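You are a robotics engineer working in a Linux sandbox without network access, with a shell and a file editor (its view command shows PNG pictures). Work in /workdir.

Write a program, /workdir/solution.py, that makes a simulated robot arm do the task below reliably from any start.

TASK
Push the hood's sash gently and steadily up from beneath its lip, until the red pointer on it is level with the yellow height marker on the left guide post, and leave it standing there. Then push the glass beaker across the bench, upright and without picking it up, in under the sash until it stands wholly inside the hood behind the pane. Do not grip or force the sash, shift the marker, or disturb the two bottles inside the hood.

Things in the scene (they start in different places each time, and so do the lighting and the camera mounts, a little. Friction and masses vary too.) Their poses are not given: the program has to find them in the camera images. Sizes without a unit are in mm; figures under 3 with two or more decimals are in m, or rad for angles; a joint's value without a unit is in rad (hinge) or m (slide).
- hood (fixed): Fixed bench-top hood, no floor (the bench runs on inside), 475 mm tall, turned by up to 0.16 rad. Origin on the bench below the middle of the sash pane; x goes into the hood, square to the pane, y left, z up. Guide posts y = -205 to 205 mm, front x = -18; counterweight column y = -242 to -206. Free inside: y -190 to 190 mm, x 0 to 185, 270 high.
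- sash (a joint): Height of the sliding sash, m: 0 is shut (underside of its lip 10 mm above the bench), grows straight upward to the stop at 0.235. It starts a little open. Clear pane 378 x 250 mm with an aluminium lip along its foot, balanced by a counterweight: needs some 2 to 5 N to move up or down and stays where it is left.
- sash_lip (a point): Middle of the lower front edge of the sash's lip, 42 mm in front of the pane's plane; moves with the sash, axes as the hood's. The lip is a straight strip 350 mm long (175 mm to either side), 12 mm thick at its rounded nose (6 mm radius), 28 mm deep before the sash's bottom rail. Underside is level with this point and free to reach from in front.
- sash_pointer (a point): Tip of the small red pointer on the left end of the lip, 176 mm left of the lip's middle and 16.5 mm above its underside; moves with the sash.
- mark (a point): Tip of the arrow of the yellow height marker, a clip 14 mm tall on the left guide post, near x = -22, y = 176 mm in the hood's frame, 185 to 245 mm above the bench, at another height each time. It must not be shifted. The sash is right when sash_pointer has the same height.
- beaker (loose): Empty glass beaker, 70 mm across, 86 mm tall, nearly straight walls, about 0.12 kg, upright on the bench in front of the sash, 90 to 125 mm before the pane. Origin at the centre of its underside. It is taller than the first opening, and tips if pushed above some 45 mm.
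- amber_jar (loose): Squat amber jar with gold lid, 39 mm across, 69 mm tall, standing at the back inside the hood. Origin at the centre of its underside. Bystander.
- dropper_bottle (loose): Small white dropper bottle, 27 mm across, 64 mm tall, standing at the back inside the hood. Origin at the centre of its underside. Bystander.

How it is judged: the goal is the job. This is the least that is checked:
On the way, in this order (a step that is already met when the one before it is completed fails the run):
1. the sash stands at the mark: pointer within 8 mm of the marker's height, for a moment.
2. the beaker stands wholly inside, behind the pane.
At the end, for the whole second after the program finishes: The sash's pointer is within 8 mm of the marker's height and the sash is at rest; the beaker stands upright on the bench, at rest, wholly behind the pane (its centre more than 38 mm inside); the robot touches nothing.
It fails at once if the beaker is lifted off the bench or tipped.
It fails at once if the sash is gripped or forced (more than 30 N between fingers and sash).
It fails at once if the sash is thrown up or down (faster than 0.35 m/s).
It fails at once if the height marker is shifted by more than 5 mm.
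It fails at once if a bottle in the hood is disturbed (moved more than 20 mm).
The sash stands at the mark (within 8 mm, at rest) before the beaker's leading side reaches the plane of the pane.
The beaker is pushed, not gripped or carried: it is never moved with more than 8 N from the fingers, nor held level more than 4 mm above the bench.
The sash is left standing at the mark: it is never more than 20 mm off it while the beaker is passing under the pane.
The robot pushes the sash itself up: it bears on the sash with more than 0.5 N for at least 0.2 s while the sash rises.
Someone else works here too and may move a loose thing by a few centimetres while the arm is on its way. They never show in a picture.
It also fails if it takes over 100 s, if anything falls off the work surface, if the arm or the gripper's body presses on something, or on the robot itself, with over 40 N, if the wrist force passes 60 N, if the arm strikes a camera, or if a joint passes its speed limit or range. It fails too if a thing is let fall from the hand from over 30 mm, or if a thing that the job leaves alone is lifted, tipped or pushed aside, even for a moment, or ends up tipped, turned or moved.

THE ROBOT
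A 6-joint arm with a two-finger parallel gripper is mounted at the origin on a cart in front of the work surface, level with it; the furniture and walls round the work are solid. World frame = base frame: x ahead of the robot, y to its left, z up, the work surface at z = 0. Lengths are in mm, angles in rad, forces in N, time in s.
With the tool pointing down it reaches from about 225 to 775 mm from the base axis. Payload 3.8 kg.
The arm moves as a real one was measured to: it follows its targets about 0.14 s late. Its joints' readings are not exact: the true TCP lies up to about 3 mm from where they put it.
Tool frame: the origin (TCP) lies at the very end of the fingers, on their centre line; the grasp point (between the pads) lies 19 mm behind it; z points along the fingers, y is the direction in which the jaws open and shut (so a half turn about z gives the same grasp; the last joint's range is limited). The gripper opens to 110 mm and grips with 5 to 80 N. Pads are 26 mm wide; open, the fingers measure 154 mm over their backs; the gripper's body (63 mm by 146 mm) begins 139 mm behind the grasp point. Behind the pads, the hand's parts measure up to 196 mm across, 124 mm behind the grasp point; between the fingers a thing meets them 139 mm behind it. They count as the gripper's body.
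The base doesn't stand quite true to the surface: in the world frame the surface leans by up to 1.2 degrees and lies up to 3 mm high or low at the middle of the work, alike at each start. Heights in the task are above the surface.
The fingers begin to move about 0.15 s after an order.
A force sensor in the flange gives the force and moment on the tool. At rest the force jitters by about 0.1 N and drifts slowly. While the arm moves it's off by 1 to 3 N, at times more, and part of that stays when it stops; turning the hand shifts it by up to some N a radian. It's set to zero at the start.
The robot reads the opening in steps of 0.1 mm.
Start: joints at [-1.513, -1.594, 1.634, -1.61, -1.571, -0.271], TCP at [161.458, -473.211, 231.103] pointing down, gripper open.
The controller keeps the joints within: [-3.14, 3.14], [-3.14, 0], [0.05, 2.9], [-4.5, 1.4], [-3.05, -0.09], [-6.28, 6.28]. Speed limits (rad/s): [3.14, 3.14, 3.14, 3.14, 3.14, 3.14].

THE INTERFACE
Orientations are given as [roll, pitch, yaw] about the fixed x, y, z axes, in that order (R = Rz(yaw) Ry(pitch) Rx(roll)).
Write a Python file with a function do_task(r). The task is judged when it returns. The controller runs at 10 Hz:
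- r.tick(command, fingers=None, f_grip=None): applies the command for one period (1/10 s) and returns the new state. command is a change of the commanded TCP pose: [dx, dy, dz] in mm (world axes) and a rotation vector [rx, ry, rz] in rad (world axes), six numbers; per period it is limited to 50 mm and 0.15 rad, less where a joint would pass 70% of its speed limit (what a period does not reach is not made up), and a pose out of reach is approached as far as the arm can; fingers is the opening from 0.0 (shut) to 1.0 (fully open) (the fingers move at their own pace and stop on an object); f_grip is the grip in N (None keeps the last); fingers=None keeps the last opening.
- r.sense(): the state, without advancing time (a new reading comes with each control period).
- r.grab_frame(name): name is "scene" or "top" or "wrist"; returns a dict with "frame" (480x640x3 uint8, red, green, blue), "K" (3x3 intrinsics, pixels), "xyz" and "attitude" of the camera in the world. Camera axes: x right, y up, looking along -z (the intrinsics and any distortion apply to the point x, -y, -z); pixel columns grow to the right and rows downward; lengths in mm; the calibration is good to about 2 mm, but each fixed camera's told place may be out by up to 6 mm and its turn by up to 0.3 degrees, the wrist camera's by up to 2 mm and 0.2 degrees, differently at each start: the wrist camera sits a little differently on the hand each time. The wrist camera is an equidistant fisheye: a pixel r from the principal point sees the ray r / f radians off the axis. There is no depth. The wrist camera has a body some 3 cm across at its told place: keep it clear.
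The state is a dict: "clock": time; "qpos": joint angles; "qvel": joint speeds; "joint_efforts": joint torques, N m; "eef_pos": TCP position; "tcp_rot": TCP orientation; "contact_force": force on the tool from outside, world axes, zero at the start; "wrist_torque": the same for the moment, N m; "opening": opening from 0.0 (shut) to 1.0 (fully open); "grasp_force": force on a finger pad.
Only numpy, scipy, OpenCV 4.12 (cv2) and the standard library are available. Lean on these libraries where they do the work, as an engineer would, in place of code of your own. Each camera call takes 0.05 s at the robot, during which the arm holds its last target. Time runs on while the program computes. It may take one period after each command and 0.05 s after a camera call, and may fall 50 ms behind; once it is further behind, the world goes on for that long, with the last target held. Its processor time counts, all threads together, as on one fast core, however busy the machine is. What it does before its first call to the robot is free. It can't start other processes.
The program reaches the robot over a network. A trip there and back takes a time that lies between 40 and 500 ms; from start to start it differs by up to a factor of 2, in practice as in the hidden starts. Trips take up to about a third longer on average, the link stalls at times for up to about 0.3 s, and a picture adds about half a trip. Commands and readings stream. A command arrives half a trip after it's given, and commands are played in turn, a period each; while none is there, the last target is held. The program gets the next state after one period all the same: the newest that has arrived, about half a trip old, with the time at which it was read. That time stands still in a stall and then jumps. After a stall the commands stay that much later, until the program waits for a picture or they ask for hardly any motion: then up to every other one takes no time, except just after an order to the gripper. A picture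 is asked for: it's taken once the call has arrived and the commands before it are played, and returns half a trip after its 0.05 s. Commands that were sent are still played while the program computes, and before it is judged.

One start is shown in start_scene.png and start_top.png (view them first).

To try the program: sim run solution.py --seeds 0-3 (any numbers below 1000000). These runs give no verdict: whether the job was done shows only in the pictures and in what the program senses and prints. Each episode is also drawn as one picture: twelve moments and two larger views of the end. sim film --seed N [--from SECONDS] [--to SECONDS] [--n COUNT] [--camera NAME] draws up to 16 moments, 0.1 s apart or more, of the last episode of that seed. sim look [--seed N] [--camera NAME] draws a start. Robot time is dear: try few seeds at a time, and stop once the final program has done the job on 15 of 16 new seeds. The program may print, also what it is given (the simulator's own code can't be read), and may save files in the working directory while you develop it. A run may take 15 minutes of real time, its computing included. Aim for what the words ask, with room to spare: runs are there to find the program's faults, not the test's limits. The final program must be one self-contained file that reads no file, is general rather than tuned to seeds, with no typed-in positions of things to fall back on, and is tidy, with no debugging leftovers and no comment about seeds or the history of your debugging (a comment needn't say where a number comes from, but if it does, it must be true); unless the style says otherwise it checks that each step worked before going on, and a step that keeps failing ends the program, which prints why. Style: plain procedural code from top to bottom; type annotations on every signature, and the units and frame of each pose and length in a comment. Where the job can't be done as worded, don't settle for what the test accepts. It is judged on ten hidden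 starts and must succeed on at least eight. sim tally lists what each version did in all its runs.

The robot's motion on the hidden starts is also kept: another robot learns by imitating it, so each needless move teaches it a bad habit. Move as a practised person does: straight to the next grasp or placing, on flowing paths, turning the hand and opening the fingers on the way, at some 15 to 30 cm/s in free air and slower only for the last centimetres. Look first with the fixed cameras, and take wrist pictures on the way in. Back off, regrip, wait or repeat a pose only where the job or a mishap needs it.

View /workdir/start_scene.png

View /workdir/start_top.png

```bash
cd /workdir; ls -la; sim --help; sim run --help; sim look --help; sim film --help; nproc; python3 -c "import numpy, scipy, cv2; print(numpy.__version__, scipy.__version__, cv2.__version__)"
```

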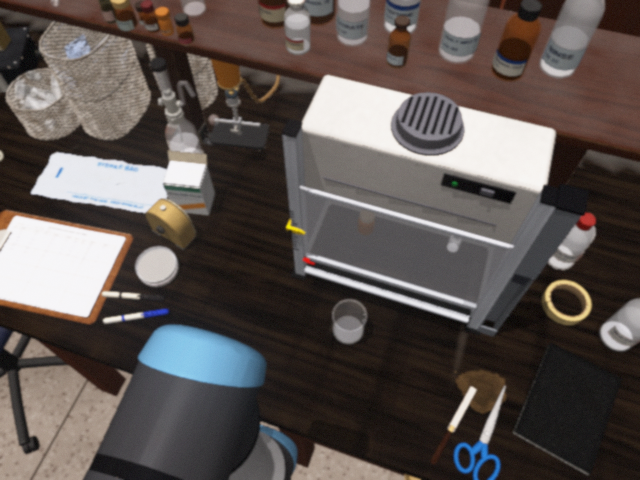

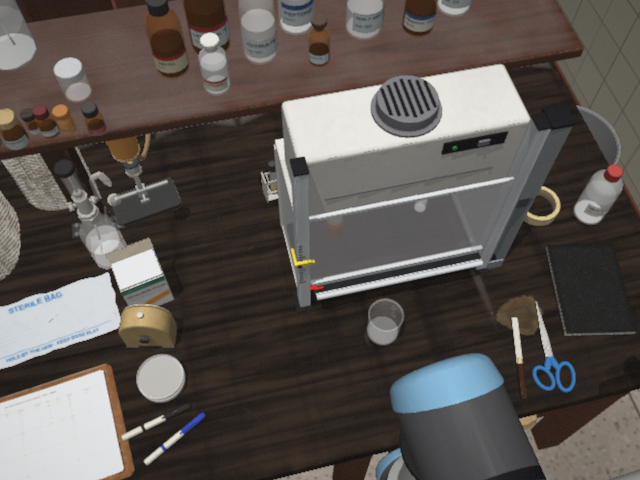

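```text
total 932
drwxr-xr-x  3 agent agent   4096 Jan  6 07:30 .
drwxr-xr-x 23 root  root    4096 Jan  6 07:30 ..
drwxr-xr-x  2 agent agent   4096 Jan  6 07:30 pics
-rw-r--r--  1 agent agent 489397 Jan  1  1970 start_scene.png
-rw-r--r--  1 agent agent 447143 Jan  1  1970 start_top.png
usage: sim [-h] {run,look,film,tally} ...

positional arguments:
  {run,look,film,tally}

options:
  -h, --help            show this help message and exit
usage: sim run [-h] [--seeds SEEDS] [--film] program

positional arguments:
  program

options:
  -h, --help     show this help message and exit
  --seeds SEEDS
  --film
usage: sim look [-h] [--seed SEED] [--camera CAMERA]

options:
  -h, --help       show this help message and exit
  --seed SEED
  --camera CAMERA
usage: sim film [-h] [--seed SEED] [--from START] [--to STOP] [--n N]
                [--camera CAMERA]

options:
  -h, --help       show this help message and exit
  --seed SEED
  --from START
  --to STOP
  --n N
  --camera CAMERA
4
2.3.5 1.16.1 4.12.0
```

```bash
cd /workdir; for s in 1 2 3; do sim look --seed $s; done; sim look --seed 1 --camera wrist; ls -la pics; sim tally
```

```text
picture: /workdir/pics/look_1.png
picture: /workdir/pics/look_2.png
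picture: /workdir/pics/look_3.png
picture: /workdir/pics/look_4.png
total 1944
drwxr-xr-x 2 agent agent   4096 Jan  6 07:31 .
drwxr-xr-x 3 agent agent   4096 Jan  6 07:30 ..
-rw-r--r-- 1 agent agent 487078 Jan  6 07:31 look_1.png
-rw-r--r-- 1 agent agent 502086 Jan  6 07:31 look_2.png
-rw-r--r-- 1 agent agent 497875 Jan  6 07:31 look_3.png
-rw-r--r-- 1 agent agent 488283 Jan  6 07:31 look_4.png
no runs yet
```

View /workdir/pics/look_1.png

View /workdir/pics/look_2.png

View /workdir/pics/look_3.png

View /workdir/pics/look_4.png

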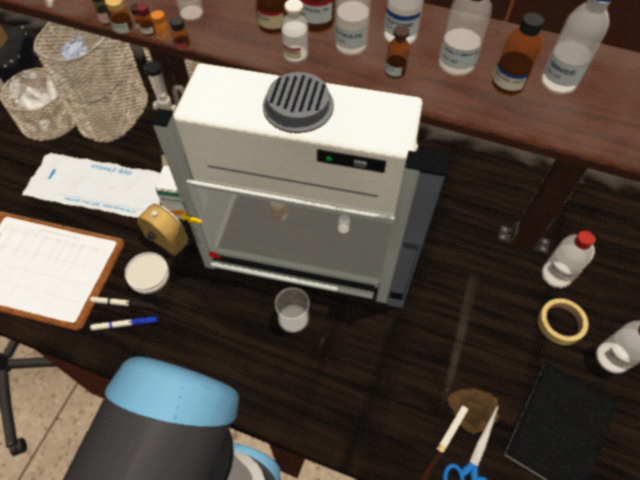

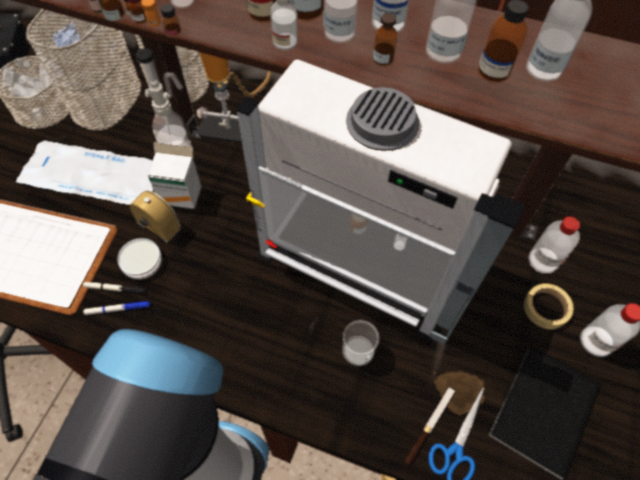

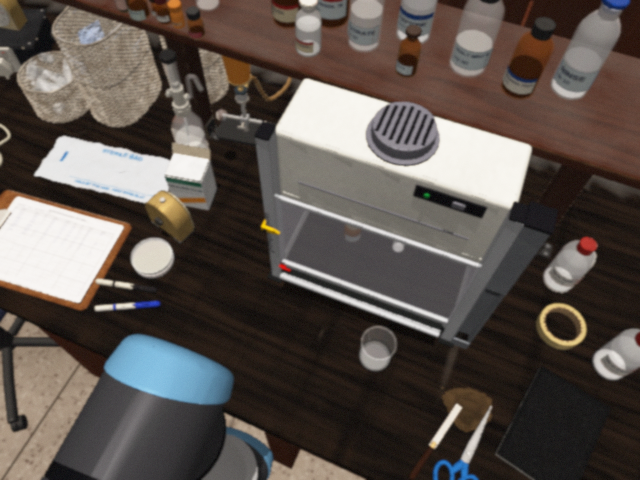

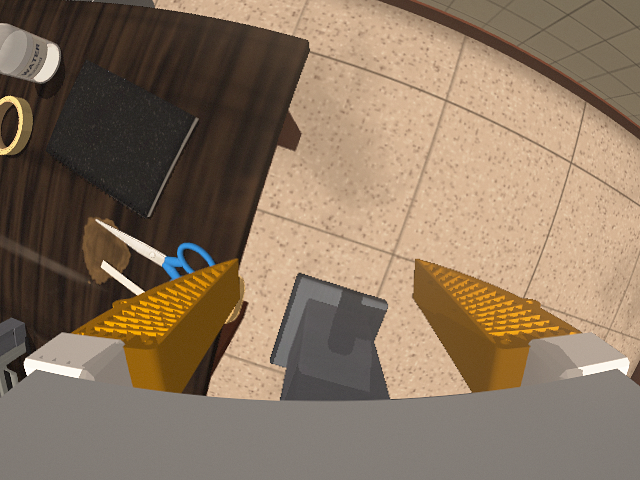

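```bash
cd /workdir; mkdir -p dev data; cat > dev/grab.py <<'E'
import pickle, time, numpy as np, os
def do_task(r):
    s=r.sense()
    out={'s':s}
    for n in ('scene','top','wrist'):
        out[n]=r.grab_frame(n)
        print(n,{k:(v if k!='frame' else v.shape) for k,v in out[n].items()}, r.sense()['clock'])
    print(s)
    k=len([f for f in os.listdir('/workdir/data') if f.startswith('g')])
    pickle.dump(out,open('/workdir/data/g_%d.pkl'%int(time.time()*1000),'wb'))
E
sim run dev/grab.py --seeds 0-1; ls data
```

```text
seed 0: ran (2.01 s)
  peaks (forces smoothed over 0.04 s; joint_speed as a share of its limit): {'wrist_N': 0.02, 'joint_speed': 0.0}
  printed:
    scene {'frame': (480, 640, 3), 'K': array([[551.79610505,   0.        , 315.87245078],
           [  0.        , 551.79610505, 235.55366857],
           [  0.        ,   0.        ,   1.        ]]), 'xyz': array([  81.87662749, -183.57182042, 1098.30813342]), 'attitude': array([ 0.5341479 ,  0.03709851, -1.23498197])} 0.175
    top {'frame': (480, 640, 3), 'K': array([[674.85055659,   0.        , 323.94387854],
           [  0.        , 674.85055659, 253.05031632],
           [  0.        ,   0.        ,   1.        ]]), 'xyz': array([  15.21834924,  226.34872968, 1274.61876285]), 'attitude': array([ 0.51449012,  0.01471057, -1.84428487])} 0.4167
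    wrist {'frame': (480, 640, 3), 'K': array([[371.64829954,   0.        , 326.18089666],
           [  0.        , 371.64829954, 243.68621347],
           [  0.        ,   0.        ,   1.        ]]), 'xyz': array([ 183.52117594, -536.48585038,  452.06550226]), 'attitude': array([-2.03968085e-01,  2.46964519e-04, -2.81184018e+00])} 0.65
    {'clock': 0.0, 'qpos': array([-1.513308, -1.594308,  1.633812, -1.610292, -1.5708  , -0.27132 ]), 'qvel': array([ 0.0006105 , -0.00037804, -0.00116072,  0.00013954, -0.00079171,
            0.00017795]), 'joint_efforts': array([-3.07556833e-01, -2.26509133e+01, -2.46280888e+01, -2.88053683e+00,
            6.10099793e-03,  6.55502587e-03]), 'eef_pos': array([ 161.45424451, -473.20489765,  231.1001624 ]), 'tcp_rot': array([-3.14159135e+00, -9.00661524e-06,  1.89960465e+00]), 'contact_force': array([0., 0., 0.]), 'wrist_torque': array([-7.08559746e-05, -9.96966200e-04,  6.03075223e-04]), 'grasp_force': 0.0, 'opening': 0.9999095022624434}
seed 1: ran (1.89 s)
  peaks (forces smoothed over 0.04 s; joint_speed as a share of its limit): {'wrist_N': 0.02, 'joint_speed': 0.0}
  printed:
    scene {'frame': (480, 640, 3), 'K': array([[551.79610505,   0.        , 315.87245078],
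           [  0.        , 551.79610505, 235.55366857],
           [  0.        ,   0.        ,   1.        ]]), 'xyz': array([  98.05014465, -165.24042328, 1101.30952943]), 'attitude': array([ 0.55245571,  0.02175539, -1.20859851])} 0.15
    top {'frame': (480, 640, 3), 'K': array([[674.85055659,   0.        , 323.94387854],
           [  0.        , 674.85055659, 253.05031632],
           [  0.        ,   0.        ,   1.        ]]), 'xyz': array([  14.99067642,  215.7445365 , 1269.93451555]), 'attitude': array([ 0.49314009,  0.0298015 , -1.89454405])} 0.3417
    wrist {'frame': (480, 640, 3), 'K': array([[371.64829954,   0.        , 326.18089666],
           [  0.        , 371.64829954, 243.68621347],
           [  0.        ,   0.        ,   1.        ]]), 'xyz': array([ 183.52188441, -536.48579193,  452.06390386]), 'attitude': array([-2.03967922e-01,  2.47009402e-04, -2.81184005e+00])} 0.5417
    {'clock': 0.0, 'qpos': array([-1.513296, -1.594296,  1.6338  , -1.610304, -1.5708  , -0.271296]), 'qvel': array([ 6.61313176e-05,  5.70083648e-06, -1.04461894e-03,  4.34406427e-04,
            7.23101323e-04,  8.64822868e-04]), 'joint_efforts': array([-3.04020320e-01, -2.26722986e+01, -2.46200173e+01, -2.87811492e+00,
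            2.41222820e-02,  1.52185160e-02]), 'eef_pos': array([ 161.46045133, -473.21213917,  231.10148226]), 'tcp_rot': array([-3.14158813e+00,  2.55450898e-06,  1.89959265e+00]), 'contact_force': array([0., 0., 0.]), 'wrist_torque': array([0.01155541, 0.00770316, 0.0043542 ]), 'grasp_force': 0.0, 'opening': 0.9999095022624434}
2 run
g_1799220734400.pkl
g_1799220735163.pkl
```

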